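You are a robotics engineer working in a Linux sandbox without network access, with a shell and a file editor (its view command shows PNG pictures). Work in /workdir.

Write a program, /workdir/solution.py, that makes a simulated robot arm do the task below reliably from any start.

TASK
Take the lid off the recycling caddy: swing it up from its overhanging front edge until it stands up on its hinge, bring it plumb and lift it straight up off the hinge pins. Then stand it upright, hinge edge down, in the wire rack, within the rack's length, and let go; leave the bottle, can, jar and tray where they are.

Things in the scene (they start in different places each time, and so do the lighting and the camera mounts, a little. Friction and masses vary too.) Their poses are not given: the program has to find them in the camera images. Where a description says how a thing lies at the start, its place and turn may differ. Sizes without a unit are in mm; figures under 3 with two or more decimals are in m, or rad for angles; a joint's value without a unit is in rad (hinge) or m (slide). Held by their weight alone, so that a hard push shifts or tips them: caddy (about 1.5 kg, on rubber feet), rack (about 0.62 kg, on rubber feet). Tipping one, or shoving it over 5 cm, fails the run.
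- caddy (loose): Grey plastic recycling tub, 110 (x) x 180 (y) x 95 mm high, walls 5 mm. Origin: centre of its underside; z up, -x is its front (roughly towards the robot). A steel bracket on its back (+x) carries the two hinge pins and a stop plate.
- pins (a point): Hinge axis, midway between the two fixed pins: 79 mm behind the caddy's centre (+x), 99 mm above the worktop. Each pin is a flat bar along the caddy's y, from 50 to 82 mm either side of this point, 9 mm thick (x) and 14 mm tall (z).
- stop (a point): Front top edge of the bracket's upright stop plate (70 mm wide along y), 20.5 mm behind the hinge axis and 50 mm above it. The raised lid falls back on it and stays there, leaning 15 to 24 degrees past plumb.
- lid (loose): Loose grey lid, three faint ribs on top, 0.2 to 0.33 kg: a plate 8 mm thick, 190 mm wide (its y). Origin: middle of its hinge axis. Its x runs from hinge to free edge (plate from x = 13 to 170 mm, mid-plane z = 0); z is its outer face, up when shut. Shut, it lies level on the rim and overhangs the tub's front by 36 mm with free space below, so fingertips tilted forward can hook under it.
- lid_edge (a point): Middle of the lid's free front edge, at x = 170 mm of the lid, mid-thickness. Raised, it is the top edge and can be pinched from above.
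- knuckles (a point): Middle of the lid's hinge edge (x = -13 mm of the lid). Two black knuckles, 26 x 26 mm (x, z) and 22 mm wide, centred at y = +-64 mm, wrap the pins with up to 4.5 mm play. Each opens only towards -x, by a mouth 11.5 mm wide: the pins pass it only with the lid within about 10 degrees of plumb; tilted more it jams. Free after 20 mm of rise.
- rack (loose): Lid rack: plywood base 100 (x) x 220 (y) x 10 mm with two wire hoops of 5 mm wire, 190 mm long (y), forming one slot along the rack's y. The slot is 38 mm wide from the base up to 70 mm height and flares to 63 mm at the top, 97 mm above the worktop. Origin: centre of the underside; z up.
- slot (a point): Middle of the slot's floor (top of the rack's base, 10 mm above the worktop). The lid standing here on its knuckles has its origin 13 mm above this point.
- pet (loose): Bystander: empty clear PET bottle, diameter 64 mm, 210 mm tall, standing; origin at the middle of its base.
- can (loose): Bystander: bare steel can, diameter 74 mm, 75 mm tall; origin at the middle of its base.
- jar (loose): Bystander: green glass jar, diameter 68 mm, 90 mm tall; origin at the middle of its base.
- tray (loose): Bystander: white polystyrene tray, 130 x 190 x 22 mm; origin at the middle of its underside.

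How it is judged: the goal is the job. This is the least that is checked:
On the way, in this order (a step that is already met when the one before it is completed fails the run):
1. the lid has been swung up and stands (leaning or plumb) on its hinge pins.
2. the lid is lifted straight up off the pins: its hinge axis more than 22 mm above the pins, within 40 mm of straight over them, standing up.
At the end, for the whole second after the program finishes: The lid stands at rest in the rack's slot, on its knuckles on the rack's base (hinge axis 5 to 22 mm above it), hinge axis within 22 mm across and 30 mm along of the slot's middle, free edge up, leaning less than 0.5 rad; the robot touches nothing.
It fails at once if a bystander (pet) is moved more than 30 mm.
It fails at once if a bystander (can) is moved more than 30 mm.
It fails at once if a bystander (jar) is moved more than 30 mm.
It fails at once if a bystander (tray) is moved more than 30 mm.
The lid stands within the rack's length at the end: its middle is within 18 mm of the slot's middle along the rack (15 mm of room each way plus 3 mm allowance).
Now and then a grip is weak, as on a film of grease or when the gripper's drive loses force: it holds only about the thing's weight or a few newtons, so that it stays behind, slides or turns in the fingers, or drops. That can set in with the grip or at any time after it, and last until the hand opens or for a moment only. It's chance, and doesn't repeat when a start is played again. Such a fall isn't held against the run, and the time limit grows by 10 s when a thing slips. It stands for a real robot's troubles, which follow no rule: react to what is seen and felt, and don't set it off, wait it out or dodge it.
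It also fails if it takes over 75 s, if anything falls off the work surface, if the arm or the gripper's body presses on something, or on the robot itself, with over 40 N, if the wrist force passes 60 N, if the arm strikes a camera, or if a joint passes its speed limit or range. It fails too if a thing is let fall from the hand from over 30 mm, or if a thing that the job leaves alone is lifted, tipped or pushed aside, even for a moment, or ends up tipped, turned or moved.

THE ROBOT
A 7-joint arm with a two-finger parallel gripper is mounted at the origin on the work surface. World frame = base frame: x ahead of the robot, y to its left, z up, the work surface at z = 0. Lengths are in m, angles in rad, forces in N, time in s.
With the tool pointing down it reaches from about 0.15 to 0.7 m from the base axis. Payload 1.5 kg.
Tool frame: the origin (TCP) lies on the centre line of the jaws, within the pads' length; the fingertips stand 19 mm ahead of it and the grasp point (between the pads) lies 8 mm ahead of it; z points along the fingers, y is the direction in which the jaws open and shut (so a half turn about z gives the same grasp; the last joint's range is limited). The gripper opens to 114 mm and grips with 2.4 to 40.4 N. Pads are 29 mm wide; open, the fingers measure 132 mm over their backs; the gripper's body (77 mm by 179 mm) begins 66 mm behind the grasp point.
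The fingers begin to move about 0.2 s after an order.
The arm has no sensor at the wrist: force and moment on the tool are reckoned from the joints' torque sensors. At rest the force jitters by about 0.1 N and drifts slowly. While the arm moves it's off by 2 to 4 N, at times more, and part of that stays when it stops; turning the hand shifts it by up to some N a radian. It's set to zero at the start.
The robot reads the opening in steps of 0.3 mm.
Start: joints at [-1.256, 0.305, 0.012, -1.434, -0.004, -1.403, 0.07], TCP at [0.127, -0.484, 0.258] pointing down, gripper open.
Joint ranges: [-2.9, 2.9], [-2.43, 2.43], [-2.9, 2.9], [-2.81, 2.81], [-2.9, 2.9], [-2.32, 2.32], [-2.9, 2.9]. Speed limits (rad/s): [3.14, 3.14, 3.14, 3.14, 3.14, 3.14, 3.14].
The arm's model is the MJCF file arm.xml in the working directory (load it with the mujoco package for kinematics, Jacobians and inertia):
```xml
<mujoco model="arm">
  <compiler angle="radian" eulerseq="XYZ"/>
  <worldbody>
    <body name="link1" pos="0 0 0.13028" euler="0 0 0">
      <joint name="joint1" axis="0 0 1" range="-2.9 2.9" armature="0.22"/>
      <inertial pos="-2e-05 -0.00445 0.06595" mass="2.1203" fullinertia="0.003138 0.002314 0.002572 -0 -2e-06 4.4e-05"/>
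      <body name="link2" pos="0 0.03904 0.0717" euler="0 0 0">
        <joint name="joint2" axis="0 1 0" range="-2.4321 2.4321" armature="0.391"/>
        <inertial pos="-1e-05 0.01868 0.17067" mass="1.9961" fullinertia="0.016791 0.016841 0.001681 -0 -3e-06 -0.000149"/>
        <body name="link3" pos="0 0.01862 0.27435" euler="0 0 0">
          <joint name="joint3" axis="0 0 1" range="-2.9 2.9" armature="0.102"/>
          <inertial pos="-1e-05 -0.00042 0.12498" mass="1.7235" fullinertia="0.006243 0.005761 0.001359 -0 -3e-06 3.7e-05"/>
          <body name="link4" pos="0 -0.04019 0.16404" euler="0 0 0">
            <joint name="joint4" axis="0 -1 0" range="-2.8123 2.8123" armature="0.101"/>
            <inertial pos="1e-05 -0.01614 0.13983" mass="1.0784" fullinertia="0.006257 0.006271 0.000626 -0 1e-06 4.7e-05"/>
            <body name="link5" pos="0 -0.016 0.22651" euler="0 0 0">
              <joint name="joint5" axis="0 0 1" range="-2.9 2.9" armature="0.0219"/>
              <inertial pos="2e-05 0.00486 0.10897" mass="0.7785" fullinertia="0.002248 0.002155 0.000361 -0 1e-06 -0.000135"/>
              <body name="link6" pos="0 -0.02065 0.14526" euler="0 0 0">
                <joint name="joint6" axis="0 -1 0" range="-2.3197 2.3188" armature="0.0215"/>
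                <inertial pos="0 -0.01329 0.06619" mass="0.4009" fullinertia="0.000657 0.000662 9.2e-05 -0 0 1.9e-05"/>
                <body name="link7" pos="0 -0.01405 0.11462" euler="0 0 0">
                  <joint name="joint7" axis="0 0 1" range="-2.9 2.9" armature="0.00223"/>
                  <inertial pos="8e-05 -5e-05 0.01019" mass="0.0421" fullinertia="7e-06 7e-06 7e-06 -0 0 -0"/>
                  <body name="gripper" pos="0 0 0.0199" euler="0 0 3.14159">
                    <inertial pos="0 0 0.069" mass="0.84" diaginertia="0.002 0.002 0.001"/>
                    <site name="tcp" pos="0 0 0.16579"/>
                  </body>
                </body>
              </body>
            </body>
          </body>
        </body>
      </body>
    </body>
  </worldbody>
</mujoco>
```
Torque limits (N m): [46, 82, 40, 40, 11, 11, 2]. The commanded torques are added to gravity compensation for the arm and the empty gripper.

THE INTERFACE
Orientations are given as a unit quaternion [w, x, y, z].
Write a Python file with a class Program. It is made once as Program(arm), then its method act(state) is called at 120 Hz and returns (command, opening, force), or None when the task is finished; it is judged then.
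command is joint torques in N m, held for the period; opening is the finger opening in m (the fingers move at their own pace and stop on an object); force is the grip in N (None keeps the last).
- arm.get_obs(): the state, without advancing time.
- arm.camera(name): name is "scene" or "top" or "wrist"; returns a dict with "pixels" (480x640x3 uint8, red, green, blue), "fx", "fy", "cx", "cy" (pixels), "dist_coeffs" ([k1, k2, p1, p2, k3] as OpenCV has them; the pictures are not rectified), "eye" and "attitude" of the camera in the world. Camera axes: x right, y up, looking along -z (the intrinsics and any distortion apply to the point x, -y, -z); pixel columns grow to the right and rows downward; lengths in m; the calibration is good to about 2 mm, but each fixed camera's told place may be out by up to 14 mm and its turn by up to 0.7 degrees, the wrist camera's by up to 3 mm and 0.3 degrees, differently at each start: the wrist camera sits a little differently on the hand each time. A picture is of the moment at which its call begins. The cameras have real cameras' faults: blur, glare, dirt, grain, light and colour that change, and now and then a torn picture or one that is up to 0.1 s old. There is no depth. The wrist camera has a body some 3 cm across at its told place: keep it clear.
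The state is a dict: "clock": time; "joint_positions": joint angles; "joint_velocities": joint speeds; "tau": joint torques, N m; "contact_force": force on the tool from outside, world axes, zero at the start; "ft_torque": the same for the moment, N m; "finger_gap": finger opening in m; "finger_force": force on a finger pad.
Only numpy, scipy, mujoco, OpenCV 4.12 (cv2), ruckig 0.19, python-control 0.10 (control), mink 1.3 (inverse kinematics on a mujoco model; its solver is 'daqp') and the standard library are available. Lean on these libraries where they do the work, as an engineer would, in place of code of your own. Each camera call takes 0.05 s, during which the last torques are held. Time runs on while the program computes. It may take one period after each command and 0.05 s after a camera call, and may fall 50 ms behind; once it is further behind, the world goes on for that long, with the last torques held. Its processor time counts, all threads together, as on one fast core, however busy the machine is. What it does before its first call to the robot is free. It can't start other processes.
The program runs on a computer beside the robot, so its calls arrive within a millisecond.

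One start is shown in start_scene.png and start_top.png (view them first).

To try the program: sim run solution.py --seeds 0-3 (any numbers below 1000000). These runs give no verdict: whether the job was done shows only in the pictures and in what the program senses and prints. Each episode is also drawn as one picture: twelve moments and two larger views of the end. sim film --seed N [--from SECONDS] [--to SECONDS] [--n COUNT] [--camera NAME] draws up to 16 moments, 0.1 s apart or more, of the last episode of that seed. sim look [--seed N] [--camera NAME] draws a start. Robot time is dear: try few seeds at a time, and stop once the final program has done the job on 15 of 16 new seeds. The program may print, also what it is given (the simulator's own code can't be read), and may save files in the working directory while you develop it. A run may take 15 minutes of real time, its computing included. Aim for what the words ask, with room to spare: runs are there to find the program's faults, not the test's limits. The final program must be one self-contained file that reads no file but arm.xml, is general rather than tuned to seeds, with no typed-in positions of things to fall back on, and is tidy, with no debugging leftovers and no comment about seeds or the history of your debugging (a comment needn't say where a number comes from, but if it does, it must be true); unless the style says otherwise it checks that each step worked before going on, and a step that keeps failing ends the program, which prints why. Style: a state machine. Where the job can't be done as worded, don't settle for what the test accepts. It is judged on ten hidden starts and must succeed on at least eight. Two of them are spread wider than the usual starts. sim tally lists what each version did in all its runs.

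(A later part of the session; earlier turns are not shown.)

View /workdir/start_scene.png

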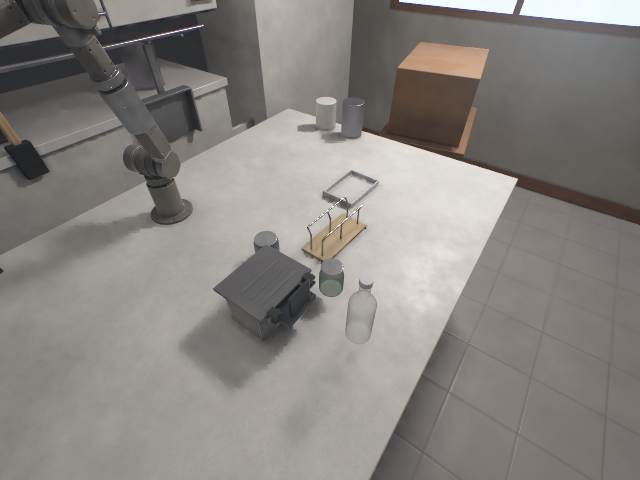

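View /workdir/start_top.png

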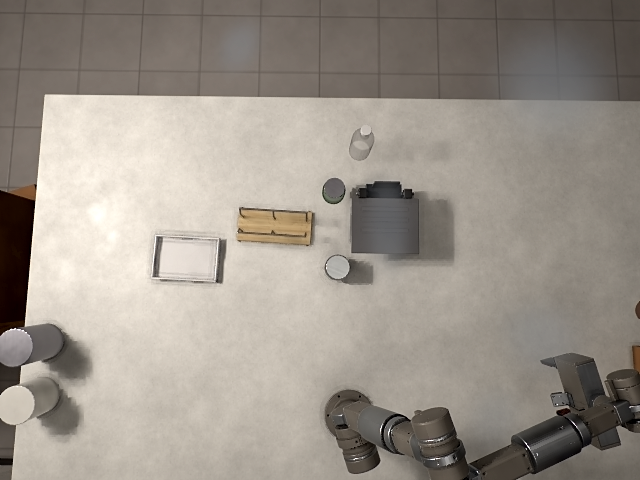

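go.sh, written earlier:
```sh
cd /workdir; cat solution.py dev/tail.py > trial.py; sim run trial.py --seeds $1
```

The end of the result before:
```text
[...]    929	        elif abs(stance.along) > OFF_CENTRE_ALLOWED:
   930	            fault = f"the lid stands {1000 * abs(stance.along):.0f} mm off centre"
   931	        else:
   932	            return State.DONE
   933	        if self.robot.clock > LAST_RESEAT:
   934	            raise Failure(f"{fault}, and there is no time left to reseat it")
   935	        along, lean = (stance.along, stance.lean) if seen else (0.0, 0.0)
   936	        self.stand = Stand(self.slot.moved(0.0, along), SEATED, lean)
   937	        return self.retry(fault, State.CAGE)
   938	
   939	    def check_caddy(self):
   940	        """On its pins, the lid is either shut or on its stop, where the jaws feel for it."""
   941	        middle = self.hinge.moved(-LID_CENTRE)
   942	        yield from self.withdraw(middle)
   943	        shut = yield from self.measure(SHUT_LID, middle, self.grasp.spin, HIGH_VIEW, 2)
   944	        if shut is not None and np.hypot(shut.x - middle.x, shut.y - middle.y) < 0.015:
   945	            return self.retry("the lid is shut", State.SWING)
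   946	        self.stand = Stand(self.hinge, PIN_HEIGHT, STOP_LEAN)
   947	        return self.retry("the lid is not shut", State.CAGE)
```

```bash
cd /workdir; python - <<'E'
s=open('solution.py').read()
def rep(a,b,n=1):
    global s
    assert s.count(a)==n,(a,s.count(a))
    s=s.replace(a,b)
rep("self.grasp.pose(place, height + self.slip - OVERSHOOT), 0.025","self.grasp.pose(place, height - OVERSHOOT), 0.025")
rep('''        """Lower the lid until it meets something, at most a little past a height."""
''','''        """Lower the lid until it meets something. A weak grip slides down it instead."""
''')
rep('''    def height_above(self, place, height):
        """How far the held lid's hinge axis is above a height."""
        return self.robot.hand_frame()[0][2] - self.slip - self.grasp.pose(place, height).z
''','''    def height_above_stand(self):
        """How much higher the hand is than it would be with an unslipped lid on its stand."""
        return self.robot.hand_frame()[0][2] - self.grasp.pose(*self.stand[:2]).z
''')
rep('''    def set_down(self, place, height):''','''    def set_down(self):''')
rep('''        robot, calm = self.robot, self.robot.force[2]
        yield from robot.move(self.grasp.pose(place, height - O''','''        robot, calm, (place, height, _) = self.robot, self.robot.force[2], self.stand
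        yield from robot.move(self.grasp.pose(place, height - O''')
rep('''        place, height, _ = self.stand
        yield from self.set_down(place, height)
''','''        yield from self.set_down()
''')
rep("self.height_above(place, height) > 0.012","self.height_above_stand() - self.slip > 0.012")
rep("self.set_down(self.target(), SEATED)","self.set_down()")
rep("self.height_above(self.target(), SEATED) > 0.015:","self.height_above_stand() > GRIP_DEPTH:         # more than any slip explains")
rep("# the wrist camera sees the whole reach","# a wide view for the wrist camera")
rep("self.opening, self.grip = FULL_GAP, GRIP_FORCE","self.opening = FULL_GAP");rep("self.opening, self.grip\n","self.opening, GRIP_FORCE\n")
rep("# when the lid is neither in the hand nor in the rack","# look for a lost lid on its pins")
open('solution.py','w').write(s)
s=open('dev/kin.py').read()
s=s.replace("-np.copysign(np.pi/2,sl.y))","-np.copysign(np.pi/2,sl.y),LOW_VIEW)").replace("(lid,sp)","(lid,sp,LOW_VIEW)").replace("(lid,-sp)","(lid,-sp,LOW_VIEW)").replace("g.cage_pose(h)","g.cage_pose(h,.099,STOP_LEAN)").replace("view_pose(sl,g.spin)","view_pose(sl,g.spin,HIGH_VIEW)")
s=s.replace("mv(g.carry_pose(h.moved(-.03),CARRY_HEIGHT));mv(g.carry_pose(sl,CARRY_HEIGHT))","go(bezier(cur,*(g.carry_pose(p,CARRY_HEIGHT) for p in(h.moved(-.045),h.moved(-.09),sl.moved(-.08),sl))))").replace("range(60)","range(400)")
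s=s.replace("print(np.array(h),np.array(sl),np.array(g),qh,mx,'%.2f %.2fs'%(dq,time.time()-t))","dq>.6 and print('dq',np.array(h),dq)").replace("print(np.array(h),np.array(sl),e)","print(np.array(h),'%.2f'%np.hypot(*h[:2]),np.array(sl),'%.2f'%np.hypot(*sl[:2]),e)")
open('dev/kin.py','w').write(s)
E
python -m pyflakes solution.py; python dev/kin.py
cat > dev/fault5.py <<'E'

# ======== fault injection: fixed cameras blind; first swing misses; second swing's check says no ========
_Logged = Program
class Program(_Logged):
    def survey(s):
        yield
        return State.FIND_RACK
    def enter(s, state):
        if state is State.SWING and not s.tries[state]: s.true = s.hinge; s.hinge = s.hinge.moved(-0.05)
        if state is State.CHECK_CADDY: s.hinge = s.true
        if state is State.GRIP and s.state is State.SWING: state = State.CHECK_CADDY; s.hinge = s.true
        super().enter(state)
E
cat solution.py dev/tail.py dev/fault5.py > trial.py; sim run trial.py --seeds 47; python dev/show.py
```

View /tmp/m.png

```text
[0.68 0.34 0.21] 0.76 [ 0.4  -0.07  0.08] 0.40 the arm cannot reach [0.68 0.34 0.26]
[0.7  0.27 0.28] 0.75 [ 0.36 -0.23 -0.28] 0.43 the arm cannot reach [0.7  0.27 0.25]
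dq [0.52 0.05 0.01] 0.6886756667879129
[0.67 0.33 0.26] 0.75 [ 0.45 -0.16  0.01] 0.48 the arm cannot reach [0.68 0.33 0.27]
[0.69 0.33 0.31] 0.76 [ 0.42 -0.31  0.25] 0.52 the arm cannot reach [0.72 0.34 0.26]
dq [ 0.57 -0.06 -0.19] 0.655600368534464
[ 0.68 -0.31 -0.28] 0.75 [0.57 0.19 0.23] 0.60 the arm cannot reach [ 0.68 -0.31  0.27]
dq [0.51 0.07 0.09] 0.7071196177951026
dq [ 0.51 -0.11 -0.29] 0.7034356055088404
[0.68 0.32 0.26] 0.75 [ 0.57 -0.04 -0.05] 0.57 the arm cannot reach [0.69 0.32 0.25]
[0.7  0.31 0.16] 0.76 [ 0.38 -0.33  0.23] 0.50 the arm cannot reach [0.7  0.31 0.25]
seed 47: ran (55.81 s)
  peaks (forces smoothed over 0.04 s; joint_speed as a share of its limit): {'wrist_N': 6.77, 'joint_speed': 0.64}
  printed:
    0.01 -> FIND_RACK
    4.62 -> FIND_LID
    11.58 -> SWING
    SWING: the lid is not seen standing; going to CHECK_CADDY.
    20.99 -> CHECK_CADDY
    CHECK_CADDY: the lid is shut; going to SWING.
    24.20 -> SWING
    33.70 -> CHECK_CADDY
    CHECK_CADDY: the lid is not shut; going to CAGE.
    38.23 -> CAGE
    40.78 -> GRIP
    43.45 -> LIFT
    45.37 -> CARRY
    47.59 -> LOWER
    50.10 -> RELEASE
    51.02 -> CHECK_RACK
    54.41 -> DONE
    The lid stands in the rack.
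    dev/run_17992190378.pkl
seed 47 drawn, picture: /workdir/pics/film_25_47.png
1 run
```

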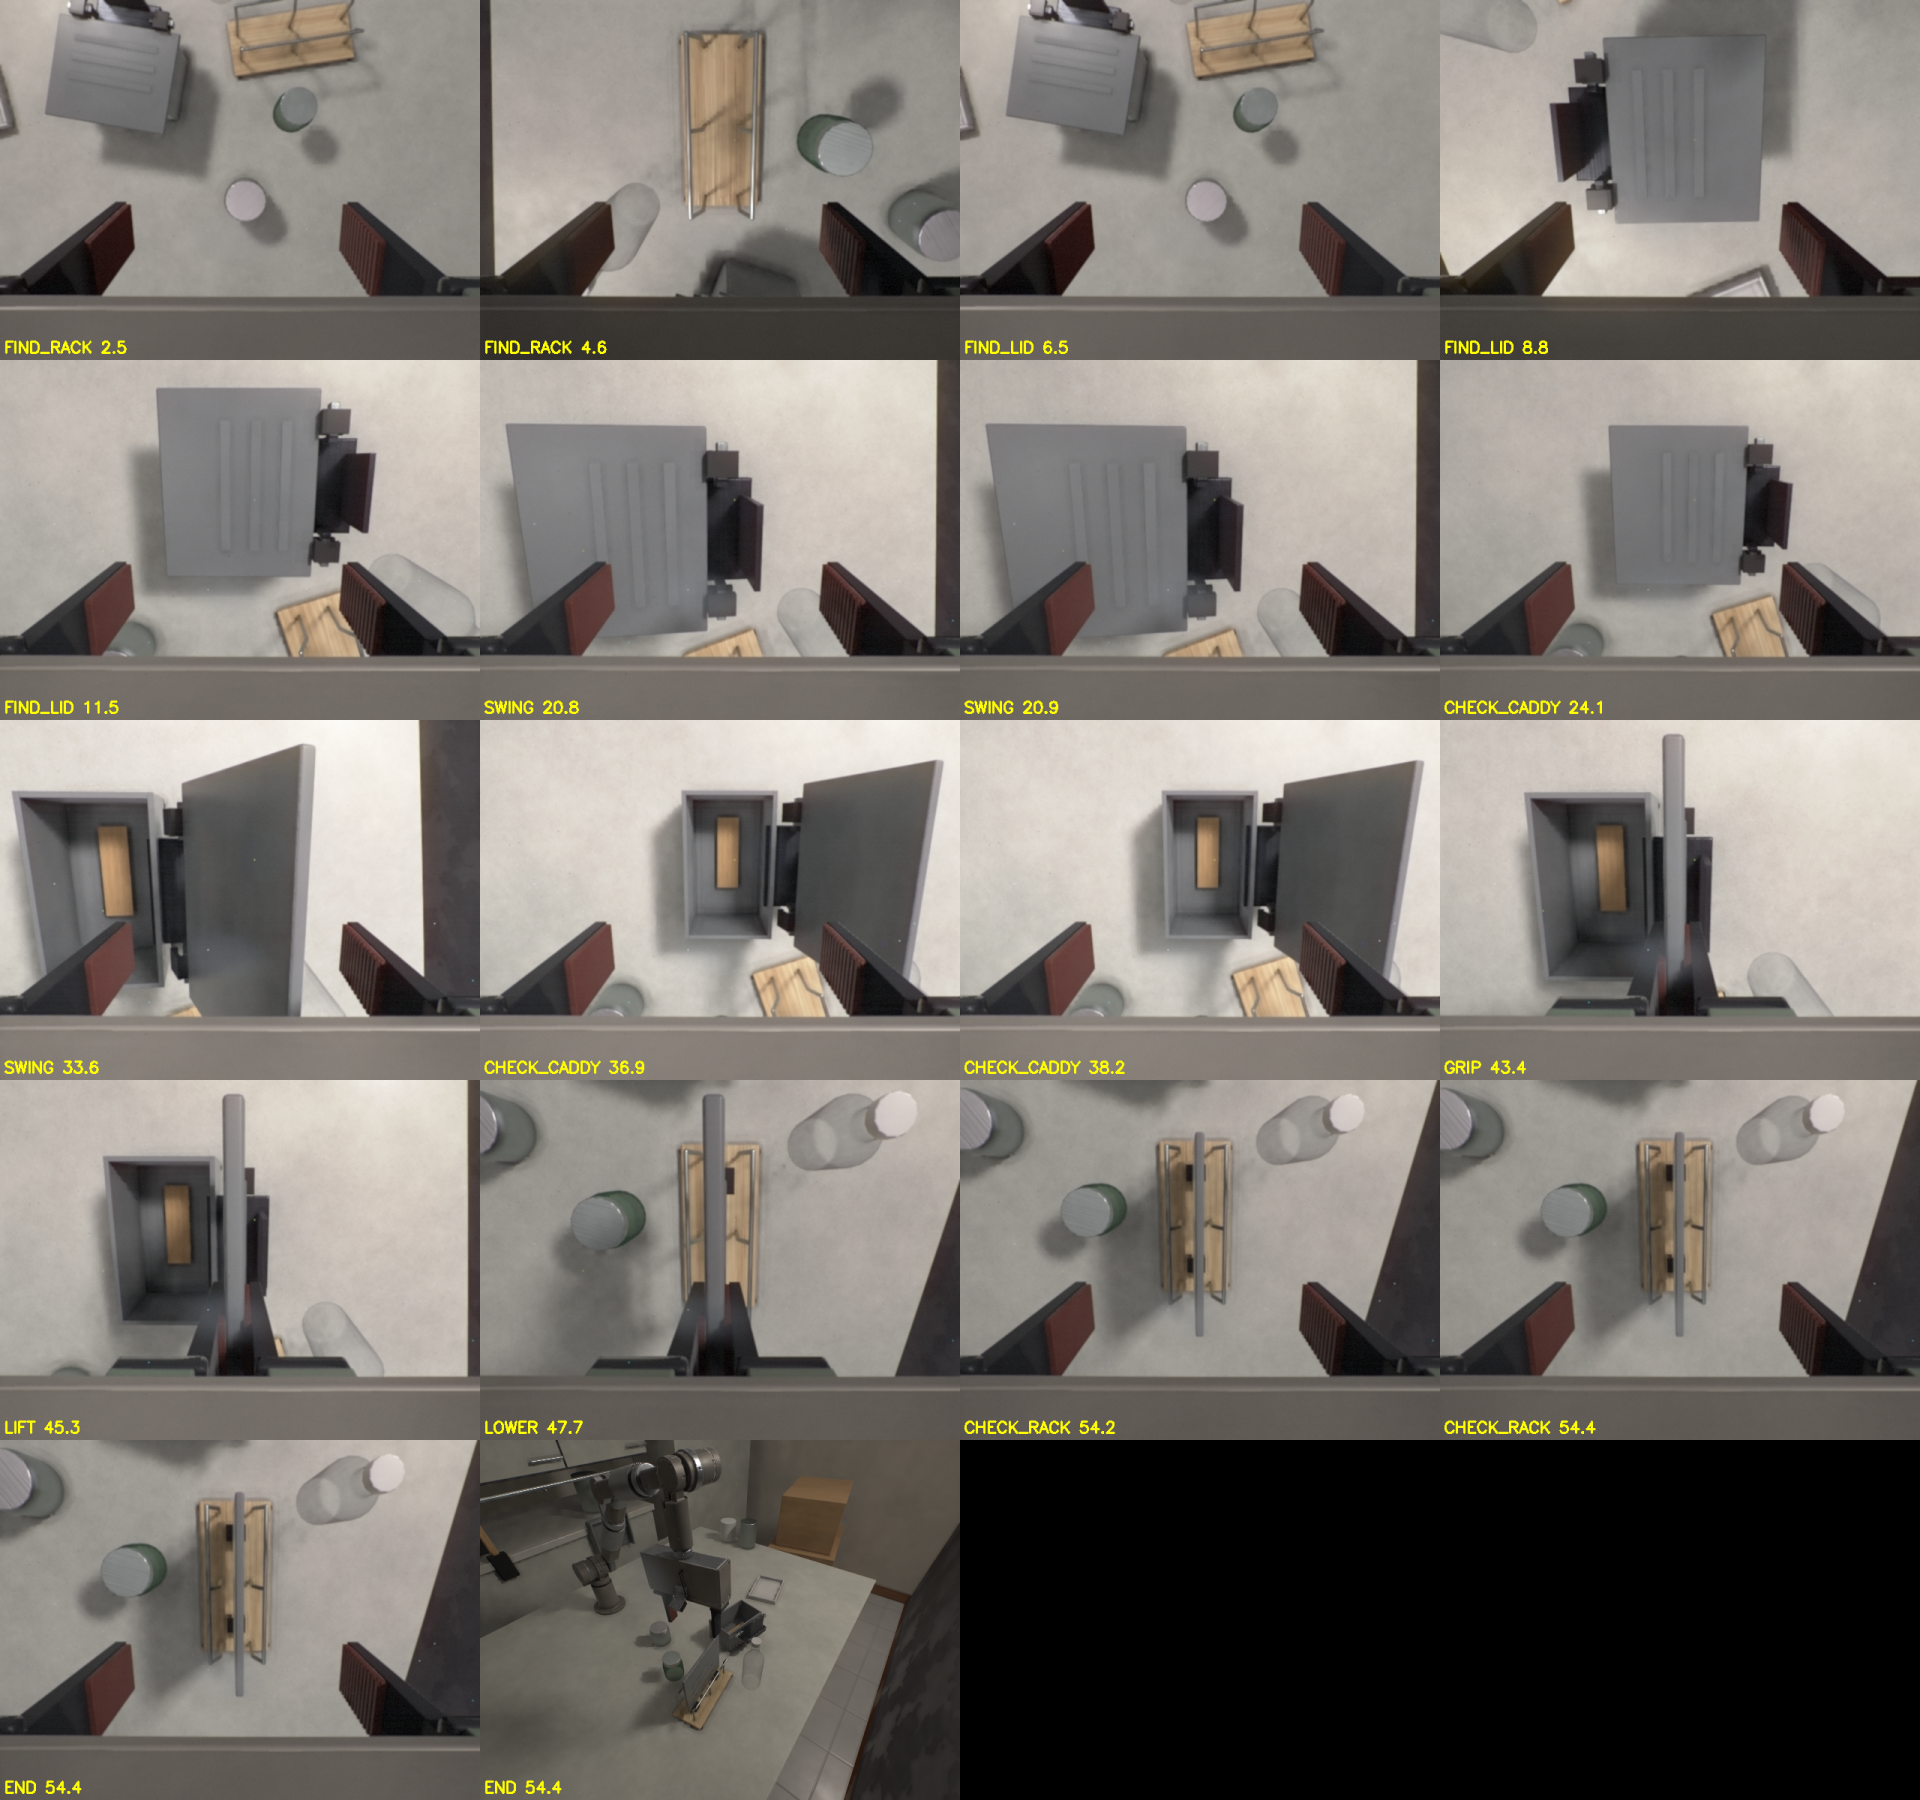

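```bash
cd /workdir; sed -i 's/OVERVIEW = Pose(0.38, 0.0, 0.45, 0.0, 0.2, 0.0, 0.0)/OVERVIEW = Pose(0.40, 0.0, 0.45, 0.0, 0.3, 0.0, 0.0)/' solution.py; python -c "
from solution import *
print(Kinematics().solve(OVERVIEW,np.array([0,.3,0,-1.4,0,-1.4,0])))"; rm -f trial.py; md5sum solution.py; sim run solution.py --seeds 5100-5107
```

```text
[ 1.05358408e-01 -1.11709212e-01  1.30162436e-03 -1.41519709e+00
 -3.13334146e-02 -1.53972619e+00  1.02941178e-01]
10e8112125a0c5637426789ae9a9541e  solution.py
seed 5100: ran (33.25 s, 0.41 s of it while the program computed)
  peaks (forces smoothed over 0.04 s; joint_speed as a share of its limit): {'wrist_N': 6.39, 'joint_speed': 0.64}
  printed:
    The lid stands in the rack.
seed 5101: ran (42.71 s, 0.28 s of it while the program computed)
  peaks (forces smoothed over 0.04 s; joint_speed as a share of its limit): {'wrist_N': 11.41, 'joint_speed': 0.65}
  printed:
    The lid stands in the rack.
seed 5102: ran (31.78 s, 0.24 s of it while the program computed)
  peaks (forces smoothed over 0.04 s; joint_speed as a share of its limit): {'wrist_N': 6.2, 'joint_speed': 0.65}
  printed:
    The lid stands in the rack.
seed 5103: ran (32.93 s, 0.34 s of it while the program computed)
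  peaks (forces smoothed over 0.04 s; joint_speed as a share of its limit): {'wrist_N': 7.5, 'joint_speed': 0.65}
  printed:
    The lid stands in the rack.
seed 5104: ran (33.91 s, 0.17 s of it while the program computed)
  peaks (forces smoothed over 0.04 s; joint_speed as a share of its limit): {'wrist_N': 9.12, 'joint_speed': 0.64}
  printed:
    The lid stands in the rack.
seed 5105: ran (31.61 s, 0.21 s of it while the program computed)
  peaks (forces smoothed over 0.04 s; joint_speed as a share of its limit): {'wrist_N': 7.23, 'joint_speed': 0.64}
  printed:
    The lid stands in the rack.
seed 5106: ran (31.75 s, 0.1 s of it while the program computed)
  peaks (forces smoothed over 0.04 s; joint_speed as a share of its limit): {'wrist_N': 7.01, 'joint_speed': 0.64}
  printed:
    The lid stands in the rack.
seed 5107: ran (32.87 s, 0.33 s of it while the program computed)
  peaks (forces smoothed over 0.04 s; joint_speed as a share of its limit): {'wrist_N': 4.57, 'joint_speed': 0.64}
  printed:
    The lid stands in the rack.
seed 5100 drawn, picture: /workdir/pics/film_33_5100.png
seed 5101 drawn, picture: /workdir/pics/film_33_5101.png
seed 5102 drawn, picture: /workdir/pics/film_33_5102.png
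seed 5103 drawn, picture: /workdir/pics/film_33_5103.png
seed 5104 drawn, picture: /workdir/pics/film_33_5104.png
seed 5105 drawn, picture: /workdir/pics/film_33_5105.png
seed 5106 drawn, picture: /workdir/pics/film_33_5106.png
seed 5107 drawn, picture: /workdir/pics/film_33_5107.png
8 run
```

View /workdir/pics/film_33_5101.png

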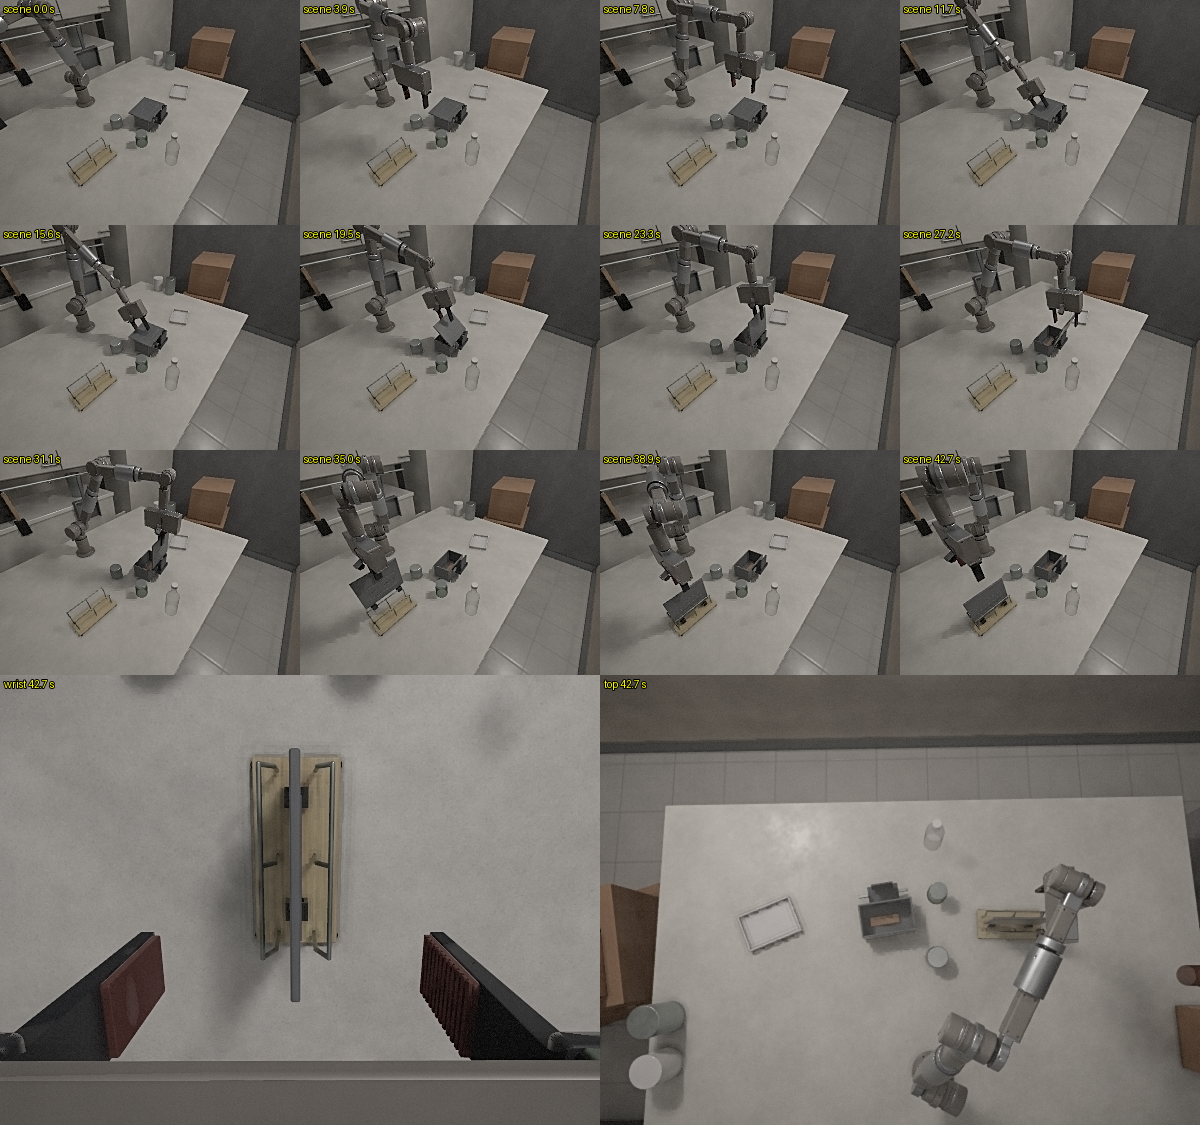

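```bash
cd /workdir; cat > dev/sing.py <<'E'
import sys;sys.path.insert(0,'.')
from solution import *
np.set_printoptions(precision=2,suppress=True,linewidth=170)
rng=np.random.default_rng(1);out=[]
for n in range(150):
    s=rng.choice([-1,1]);y=s*rng.uniform(.03,.34);x=rng.uniform(.44,.66);h=Place(x,y,np.clip(np.arctan2(y,x)+rng.normal(0,.15),-.35,.35) if n%3 else rng.uniform(-.35,.35))
    R=Robot(None);K=R.kinematics;g=choose_grasp(h,Place(.5,-.2*s,0));R.pose=view_pose(h.moved(-LID_CENTRE),-np.copysign(np.pi/2,y),LOW_VIEW)
    R.q=K.solve(R.pose,np.array([np.arctan2(y,x),.4,0,-1.3,0,-1.4,R.pose.spin]));R.sensed=dict(clock=0.)
    hk=swing_pose(h,g,0)[0];b=hk.shifted(HOOK_CLEARANCE*np.sign(g.spin)*hk.axes[:,1]);dev=0;acc=0;q6=9
    for gen in(lambda:R.move(b.shifted(-.09*b.axes[:,2])),lambda:R.move(b,.12),lambda:R.move(hk,.05),lambda:R.follow(lambda s:swing_pose(h,g,s)[0],.13)):
        for _ in gen():
            R.sensed['clock']+=1/30 if R.velocity.any() else 1/120;dev=max(dev,np.linalg.norm(K.hand_frame(R.q)[0]-R.pose.position));acc=max(acc,abs(R.acceleration).max());q6=min(q6,abs(R.q[5]))
    out.append([R.clock,dev*1e3,acc,q6,*h])
out=np.array(out);print('time dev_mm acc min|q6| hinge');print(out[np.argsort(-out[:,0])[:6]]);print('max',out.max(0)[:3],'median',np.median(out,0)[:3],'min q6',out[:,3].min())
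E
python dev/sing.py; python - <<'E'
s=open('/workdir/solution.py').read()
def rep(a,b,n=1):
    global s
    assert s.count(a)==n,(a,s.count(a))
    s=s.replace(a,b)
rep('''    return Pose(*point, hinge.yaw, tilt, grasp.roll * share ** 2, grasp.spin), gap
''','''    # A caddy that faces the robot squarely would put hand and forearm in line, where the
    # wrist is singular. Rolling the hand in the plane of its pads avoids that.
    hook_roll = np.sign(grasp.spin) * np.interp(abs(hinge.skew), [0.0, 0.45], [HOOK_ROLL, 0.0])
    roll = hook_roll + share ** 2 * (grasp.roll - hook_roll)
    return Pose(*point, hinge.yaw, tilt, roll, grasp.spin), gap
''')
rep('''    def point(self, ahead''','''    @property
    def skew(self):
        """Bearing from the robot, less the frame's own heading."""
        return np.arctan2(self.y, self.x) - self.yaw

    def point(self, ahead''')
rep("np.arctan2(hinge.y, hinge.x) - hinge.yaw), roll)","hinge.skew), roll)")
rep("HOOK_TILT, HOOK_GAP, HOOK_DEPTH, HOOK_CLEARANCE = np.radians(35), 0.085, 0.030, 0.010","HOOK_TILT, HOOK_ROLL = np.radians(35), np.radians(13)\nHOOK_GAP, HOOK_DEPTH, HOOK_CLEARANCE = 0.085, 0.030, 0.010")
open('/workdir/solution.py','w').write(s)
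E
python dev/sing.py; python dev/kin.py
```

```text
time dev_mm acc min|q6| hinge
[[ 8.67  0.42  4.57  0.34  0.61  0.12  0.19]
 [ 8.62  0.47  4.95  0.38  0.55 -0.08 -0.15]
 [ 8.62  0.48  4.91  0.33  0.63 -0.18 -0.3 ]
 [ 8.59  0.42  4.95  0.36  0.57 -0.19 -0.35]
 [ 8.56  0.42  4.95  0.36  0.6  -0.08 -0.16]
 [ 8.54  0.43  4.7   0.35  0.58  0.15  0.25]]
max [8.67 0.5  5.09] median [7.36 0.37 4.73] min q6 0.3254083894197702
[0.68 0.34 0.21] 0.76 [ 0.4  -0.07  0.08] 0.40 the arm cannot reach [0.68 0.34 0.26]
[0.7  0.27 0.28] 0.75 [ 0.36 -0.23 -0.28] 0.43 the arm cannot reach [0.7  0.27 0.25]
[0.67 0.33 0.26] 0.75 [ 0.45 -0.16  0.01] 0.48 the arm cannot reach [0.68 0.33 0.27]
[0.69 0.33 0.31] 0.76 [ 0.42 -0.31  0.25] 0.52 the arm cannot reach [0.72 0.34 0.26]
[ 0.68 -0.31 -0.28] 0.75 [0.57 0.19 0.23] 0.60 the arm cannot reach [ 0.68 -0.31  0.27]
[0.68 0.32 0.26] 0.75 [ 0.57 -0.04 -0.05] 0.57 the arm cannot reach [0.69 0.32 0.25]
[0.7  0.31 0.16] 0.76 [ 0.38 -0.33  0.23] 0.50 the arm cannot reach [0.7  0.31 0.25]
Traceback (most recent call last):
  File "/workdir/dev/sing.py", line 11, in <module>
    for _ in gen():
             ~~~^^
  File "/workdir/solution.py", line 532, in move
    return (yield from self.follow(lambda share: start.towards(goal, share), speed, stop))
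            ^^^^^^^^^^^^^^^^^^^^^^^^^^^^^^^^^^^^^^^^^^^^^^^^^^^^^^^^^^^^^^^^^^^^^^^^^^^^^
  File "/workdir/solution.py", line 542, in follow
    knots.append(self.kinematics.solve(path(share), knots[-1]))
                 ~~~~~~~~~~~~~~~~~~~~~^^^^^^^^^^^^^^^^^^^^^^^^
  File "/workdir/solution.py", line 418, in solve
    raise Failure(f"the arm cannot reach {pose.position.round(3)}")
solution.Failure: the arm cannot reach [0.35 0.15 0.1 ]
```

```bash
cd /workdir; python -m pyflakes solution.py; md5sum solution.py; sim run solution.py --seeds 5101 | grep -v drawn; sim run solution.py --seeds 7200-7207
```

```text
c347d4188f503e2bbd4e2ae4b47d08b3  solution.py
seed 5101: ran (33.07 s, 0.28 s of it while the program computed)
  peaks (forces smoothed over 0.04 s; joint_speed as a share of its limit): {'wrist_N': 6.68, 'joint_speed': 0.65}
  printed:
    The lid stands in the rack.
1 run
seed 7200: ran (38.5 s, 0.22 s of it while the program computed)
  peaks (forces smoothed over 0.04 s; joint_speed as a share of its limit): {'wrist_N': 10.15, 'joint_speed': 0.65}
  printed:
    LIFT: the lid is caught; trying +1.5 mm across.
    LIFT: the lid is caught; trying -1.5 mm across.
    LIFT: the lid is caught; trying +3.0 mm across.
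    LIFT: the lid is caught; trying -3.0 mm across.
    LIFT: the lid is caught; trying +4.5 mm across.
    LIFT: the lid is caught; trying -4.5 mm across.
    LIFT: the lid is caught; trying +6.0 mm across.
    LIFT: the lid is caught; trying -6.0 mm across.
    Stopped in LIFT: the lid does not come free.
seed 7201: ran (32.62 s, 0.17 s of it while the program computed)
  peaks (forces smoothed over 0.04 s; joint_speed as a share of its limit): {'wrist_N': 4.6, 'joint_speed': 0.65}
  printed:
    The lid stands in the rack.
seed 7202: ran (33.36 s, 0.33 s of it while the program computed)
  peaks (forces smoothed over 0.04 s; joint_speed as a share of its limit): {'wrist_N': 7.25, 'joint_speed': 0.65}
  printed:
    The lid stands in the rack.
seed 7203: ran (34.12 s, 0.23 s of it while the program computed)
  peaks (forces smoothed over 0.04 s; joint_speed as a share of its limit): {'wrist_N': 7.09, 'joint_speed': 0.64}
  printed:
    The lid stands in the rack.
seed 7204: ran (32.03 s, 0.28 s of it while the program computed)
  peaks (forces smoothed over 0.04 s; joint_speed as a share of its limit): {'wrist_N': 5.37, 'joint_speed': 0.65}
  printed:
    The lid stands in the rack.
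seed 7205: ran (33.02 s, 0.22 s of it while the program computed)
  peaks (forces smoothed over 0.04 s; joint_speed as a share of its limit): {'wrist_N': 4.51, 'joint_speed': 0.65}
  printed:
    The lid stands in the rack.
seed 7206: ran (31.93 s, 0.31 s of it while the program computed)
  peaks (forces smoothed over 0.04 s; joint_speed as a share of its limit): {'wrist_N': 8.68, 'joint_speed': 0.65}
  printed:
    The lid stands in the rack.
seed 7207: ran (32.36 s, 0.22 s of it while the program computed)
  peaks (forces smoothed over 0.04 s; joint_speed as a share of its limit): {'wrist_N': 6.17, 'joint_speed': 0.64}
  printed:
    The lid stands in the rack.
seed 7200 drawn, picture: /workdir/pics/film_42_7200.png
seed 7201 drawn, picture: /workdir/pics/film_42_7201.png
seed 7202 drawn, picture: /workdir/pics/film_42_7202.png
seed 7203 drawn, picture: /workdir/pics/film_42_7203.png
seed 7204 drawn, picture: /workdir/pics/film_42_7204.png
seed 7205 drawn, picture: /workdir/pics/film_42_7205.png
seed 7206 drawn, picture: /workdir/pics/film_42_7206.png
seed 7207 drawn, picture: /workdir/pics/film_42_7207.png
8 run
```

```bash
cd /workdir; sh dev/go.sh 7200; python dev/show.py; cp /tmp/p.png /tmp/p1.png; python dev/lifts.py $(ls dev/run_* | tail -n 1)
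```

View /tmp/m.png

View /tmp/p1.png

```text
seed 7200: ran (33.69 s, 0.23 s of it while the program computed)
  peaks (forces smoothed over 0.04 s; joint_speed as a share of its limit): {'wrist_N': 4.62, 'joint_speed': 0.65}
  printed:
    0.54 -> FIND_RACK
    4.15 -> FIND_LID
    8.89 -> SWING
    18.42 -> GRIP
    21.11 -> LIFT
    23.02 -> CARRY
    25.48 -> LOWER
    27.89 -> RELEASE
    28.83 -> CHECK_RACK
    32.29 -> DONE
    The lid stands in the rack.
    dev/run_17992197067.pkl
seed 7200 drawn, picture: /workdir/pics/film_43_7200.png
1 run
```

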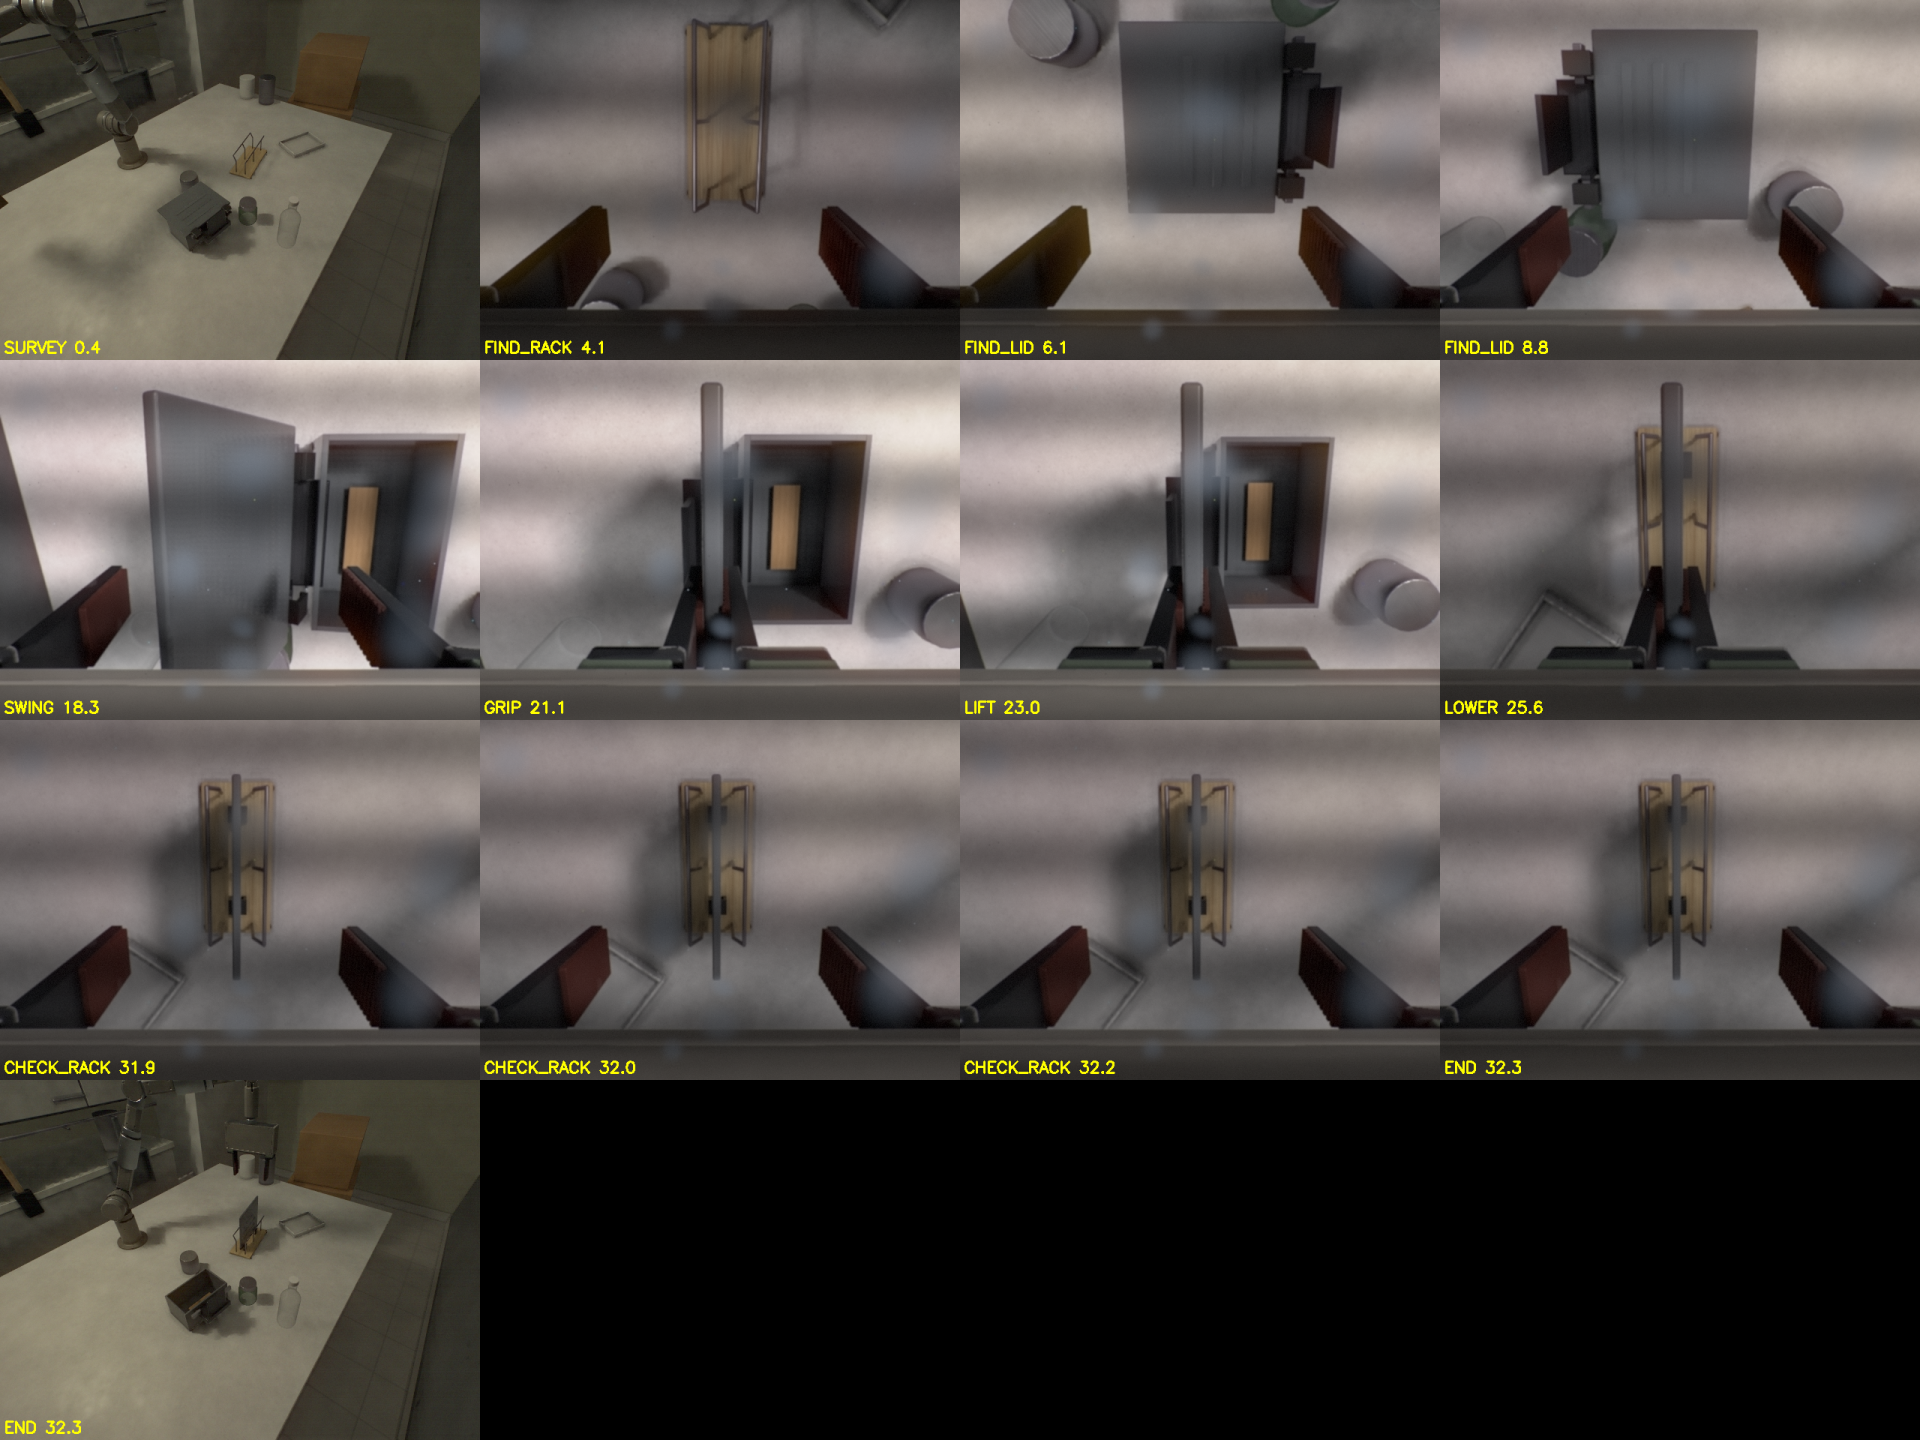

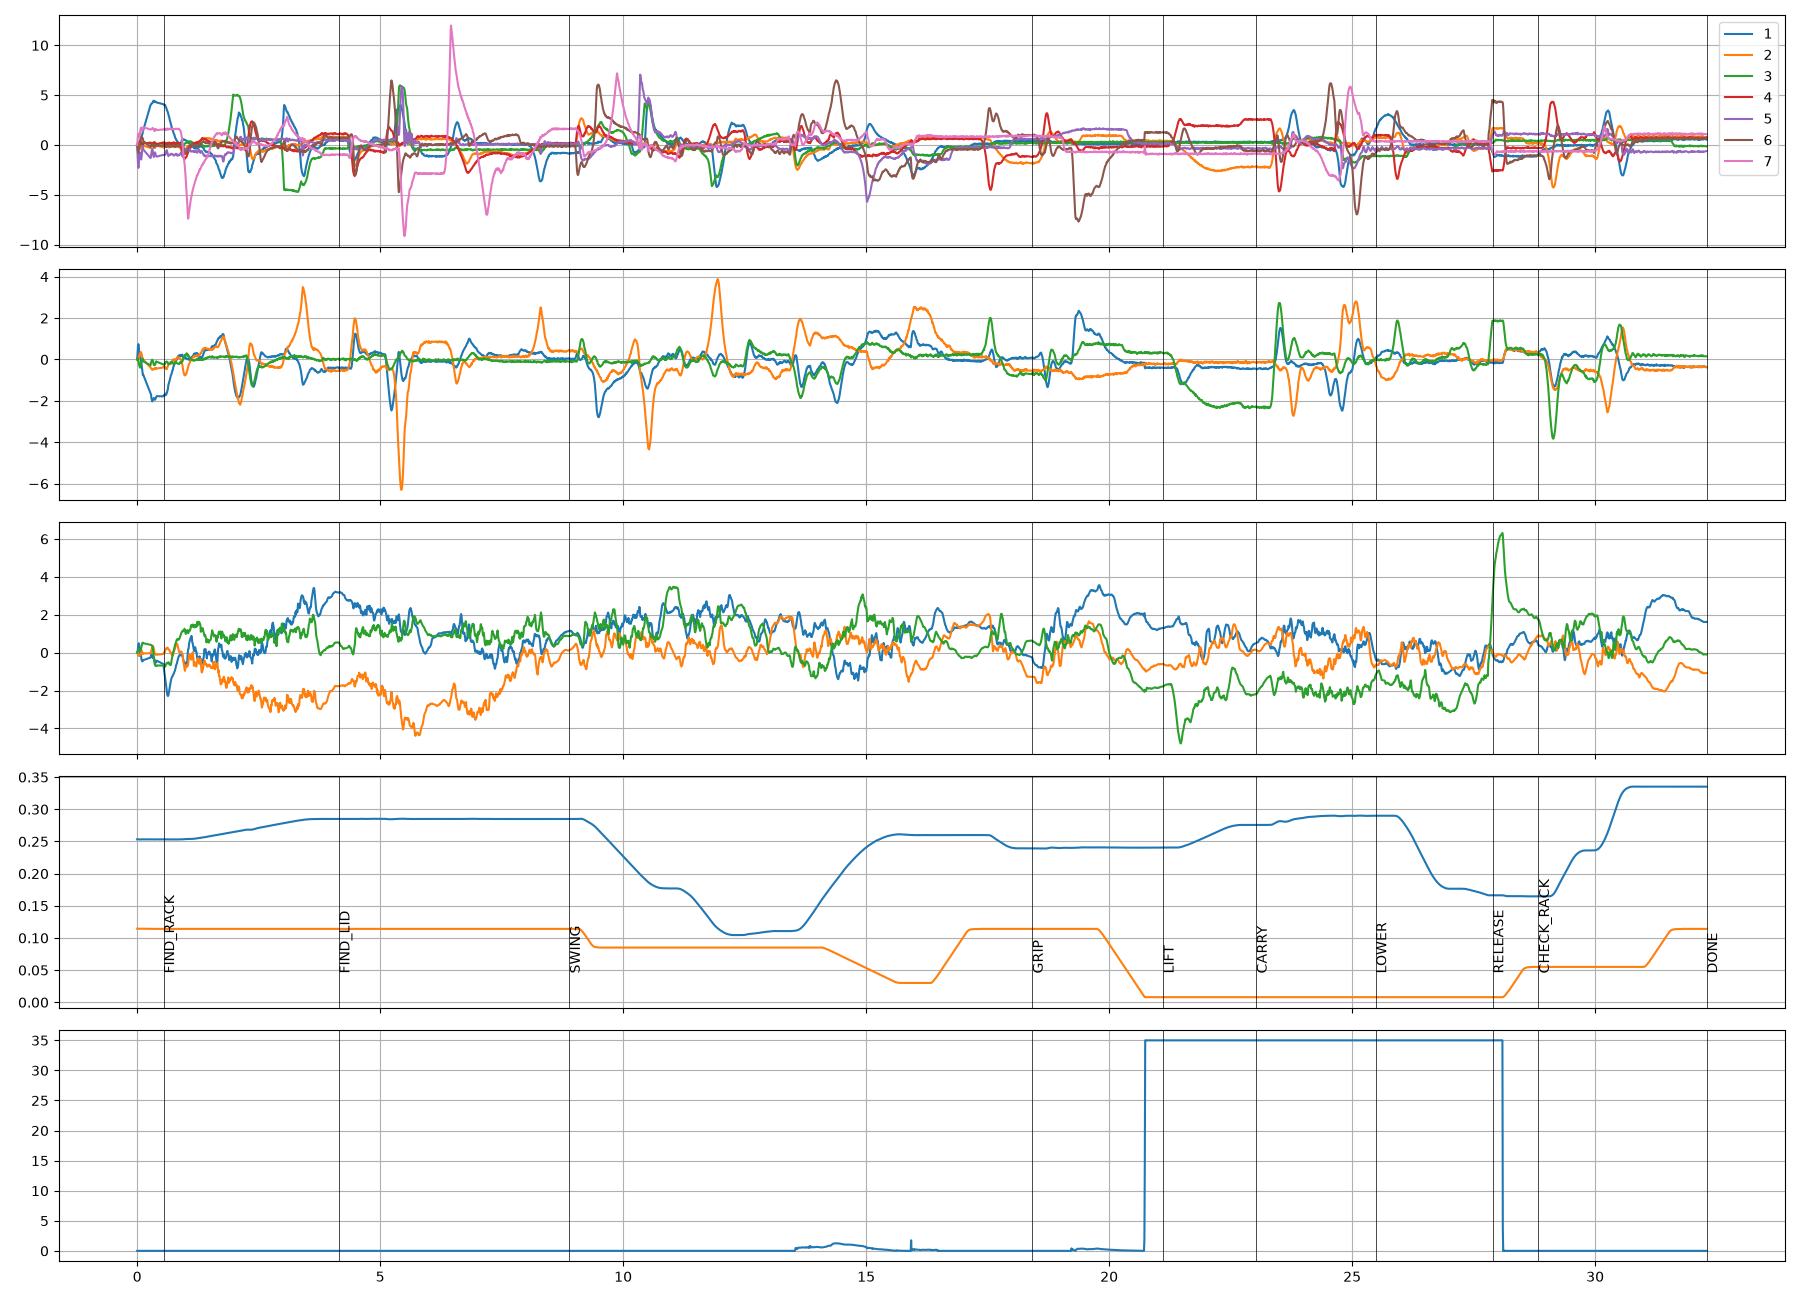

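View /workdir/pics/film_42_7200.png

```bash
cd /workdir; cat > /tmp/q.py <<'E'
import sys;sys.path.insert(0,'.')
from solution import *
import pickle,glob,itertools
K=Kinematics()
for fn in sorted(glob.glob('dev/run_*'))[1:]:
    log,shots,h,sl,g=pickle.load(open(fn,'rb'));o=[]
    for k,G in itertools.groupby(log,lambda l:l[2]):
        if k!='LIFT':continue
        G=list(G);za=np.array([K.hand_frame(l[0]['joint_positions'])[0][2] for l in G]);zd=np.array([K.hand_frame(l[1])[0][2] for l in G]);lag=zd[:-1]-za[1:];z=zd[:-1]
        o.append(max([lag[i]-min(lag[j] for j in range(i+1) if z[j]>z[0]+.002 and z[j]>z[i]-.003) for i in range(len(z)) if z[i]>z[0]+.002])*1e3)
    P=[]
    for c,s,st,r in shots:
        if s=='FIND_LID' and c=='wrist':
            v=View(r);p=search_plate(v,SHUT_LID,Place(*h).moved(-LID_CENTRE),.12,.0025)[1]
            ps=[fit_shut_lid(v,p.moved(a,b)._replace(yaw=p.yaw+y)) for a,b,y in((0,0,0),(.002,0,.015),(-.002,.002,-.015))]
            P.append([round((q.yaw-h[2])*1e3,1) if q else None for q in ps])
    print(fn[-10:-4],np.round(o,2),[[None if x is None else float(x) for x in p] for p in P])
E
python /tmp/q.py
```

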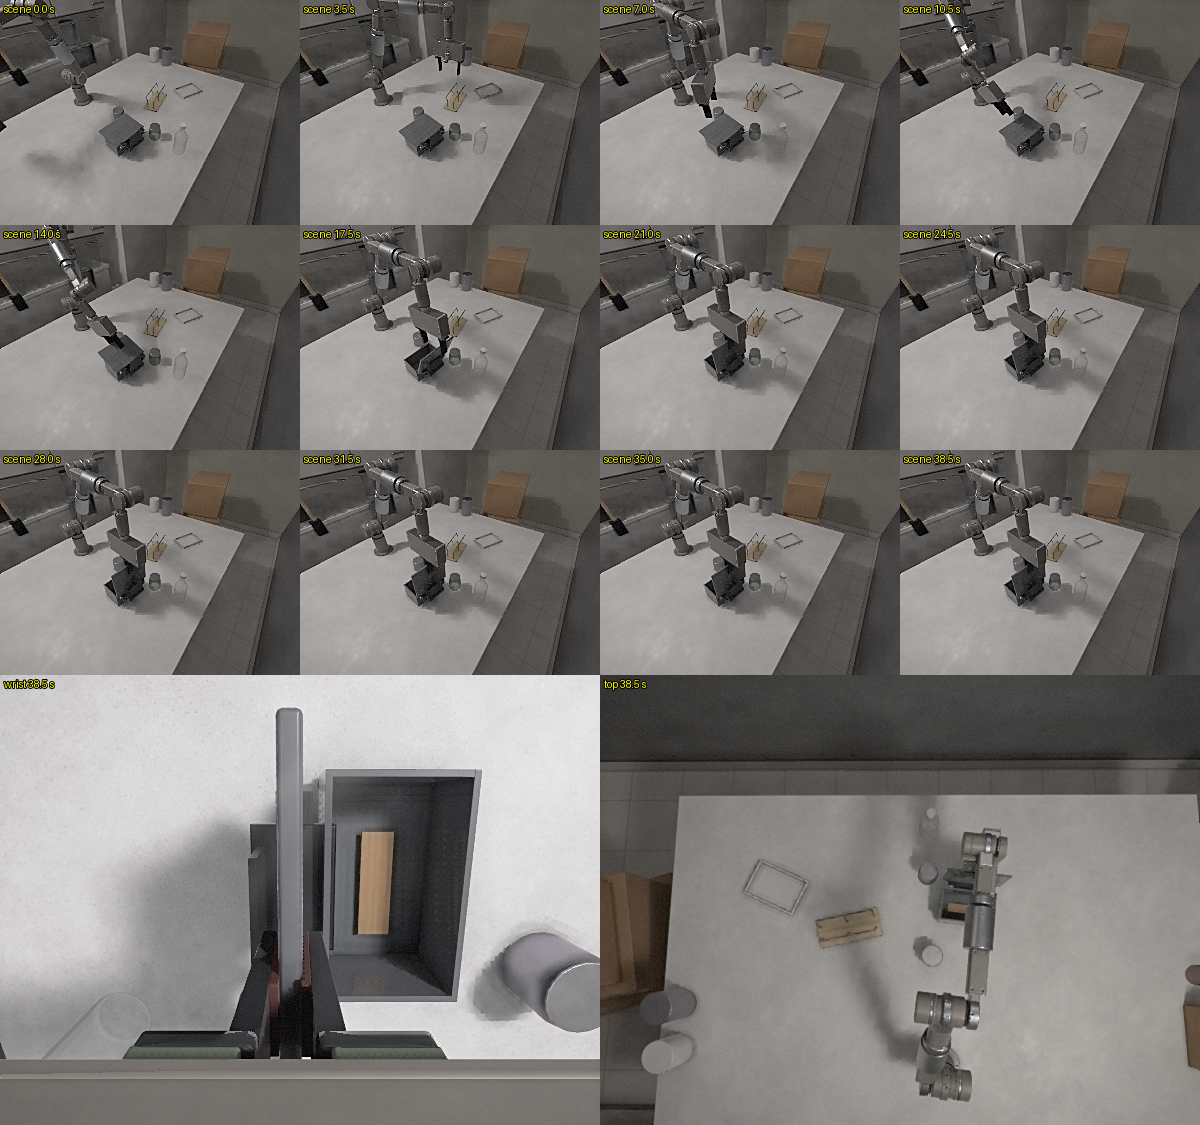

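```text
170263 [0.44] [[-1.5, -1.1, -1.0], [1.4, 1.6, 1.4]]
173682 [0.45] [[0.3, 0.5, -0.2], [1.2, 1.2, -0.1]]
173692 [0.4] [[-0.5, -0.1, -0.6], [-0.3, 0.2, 0.9]]
173705 [0.35] [[-0.6, -1.4, 0.1], [-2.4, 0.6, 2.2]]
173725 [0.38] [[-0.4, -0.8, -0.7], [0.3, 0.5, 0.9]]
176323 [0.46 0.44] [[-1.1, 0.5, -0.7], [-1.1, -1.3, -1.8]]
177478 [0.32 0.32] [[-1.0, -0.7, -1.4], [-0.4, -0.3, -0.3]]
177993 [2.79 2.77 2.82 2.6 ] [[-0.9, -0.5, -0.6], [-0.4, -0.7, -0.1]]
180757 [0.63 0.66 0.66 0.63] [[0.1, 0.3, 0.5], [0.1, 0.3, -0.5]]
181901 [0.35 0.84] [[0.5, 0.3, 0.3], [1.3, -0.8, 0.8]]
183729 [0.66] [[0.0, -0.3, 0.9], [0.3, 0.1, 0.5]]
183730 [0.48] [[0.7, 0.5, 0.3], [0.3, 0.4, -0.2]]
183744 [0.56] [[2.3, 1.6, 2.5], [-3.7, -2.5, -3.4]]
183754 [0.42] [[-1.1, -0.6, -1.0], [1.6, 1.6, 1.0]]
184191 [0.39] [[0.7, 0.5, 0.9], [-0.2, -0.9, -0.9]]
184204 [0.51] [[-0.9, -0.7, -1.4], [0.2, 1.8, 2.5]]
184219 [0.44] [[-0.6, -0.2, -0.3], [0.3, 0.2, 0.1]]
184235 [0.26] [[-1.1, -1.7, -1.3], [0.6, 1.2, 0.3]]
187739 [0.41 0.34 0.81] [[-1.6, -2.1, -1.0], [2.1, 1.9, 1.8]]
190378 [0.45] [[2.5, 1.4, 2.5], [1.6, 1.4, 1.5], [-2.5, -1.4, -3.0]]
197067 [0.4] [[0.4, 0.7, 0.1], [-0.2, -0.5, -0.2]]
```

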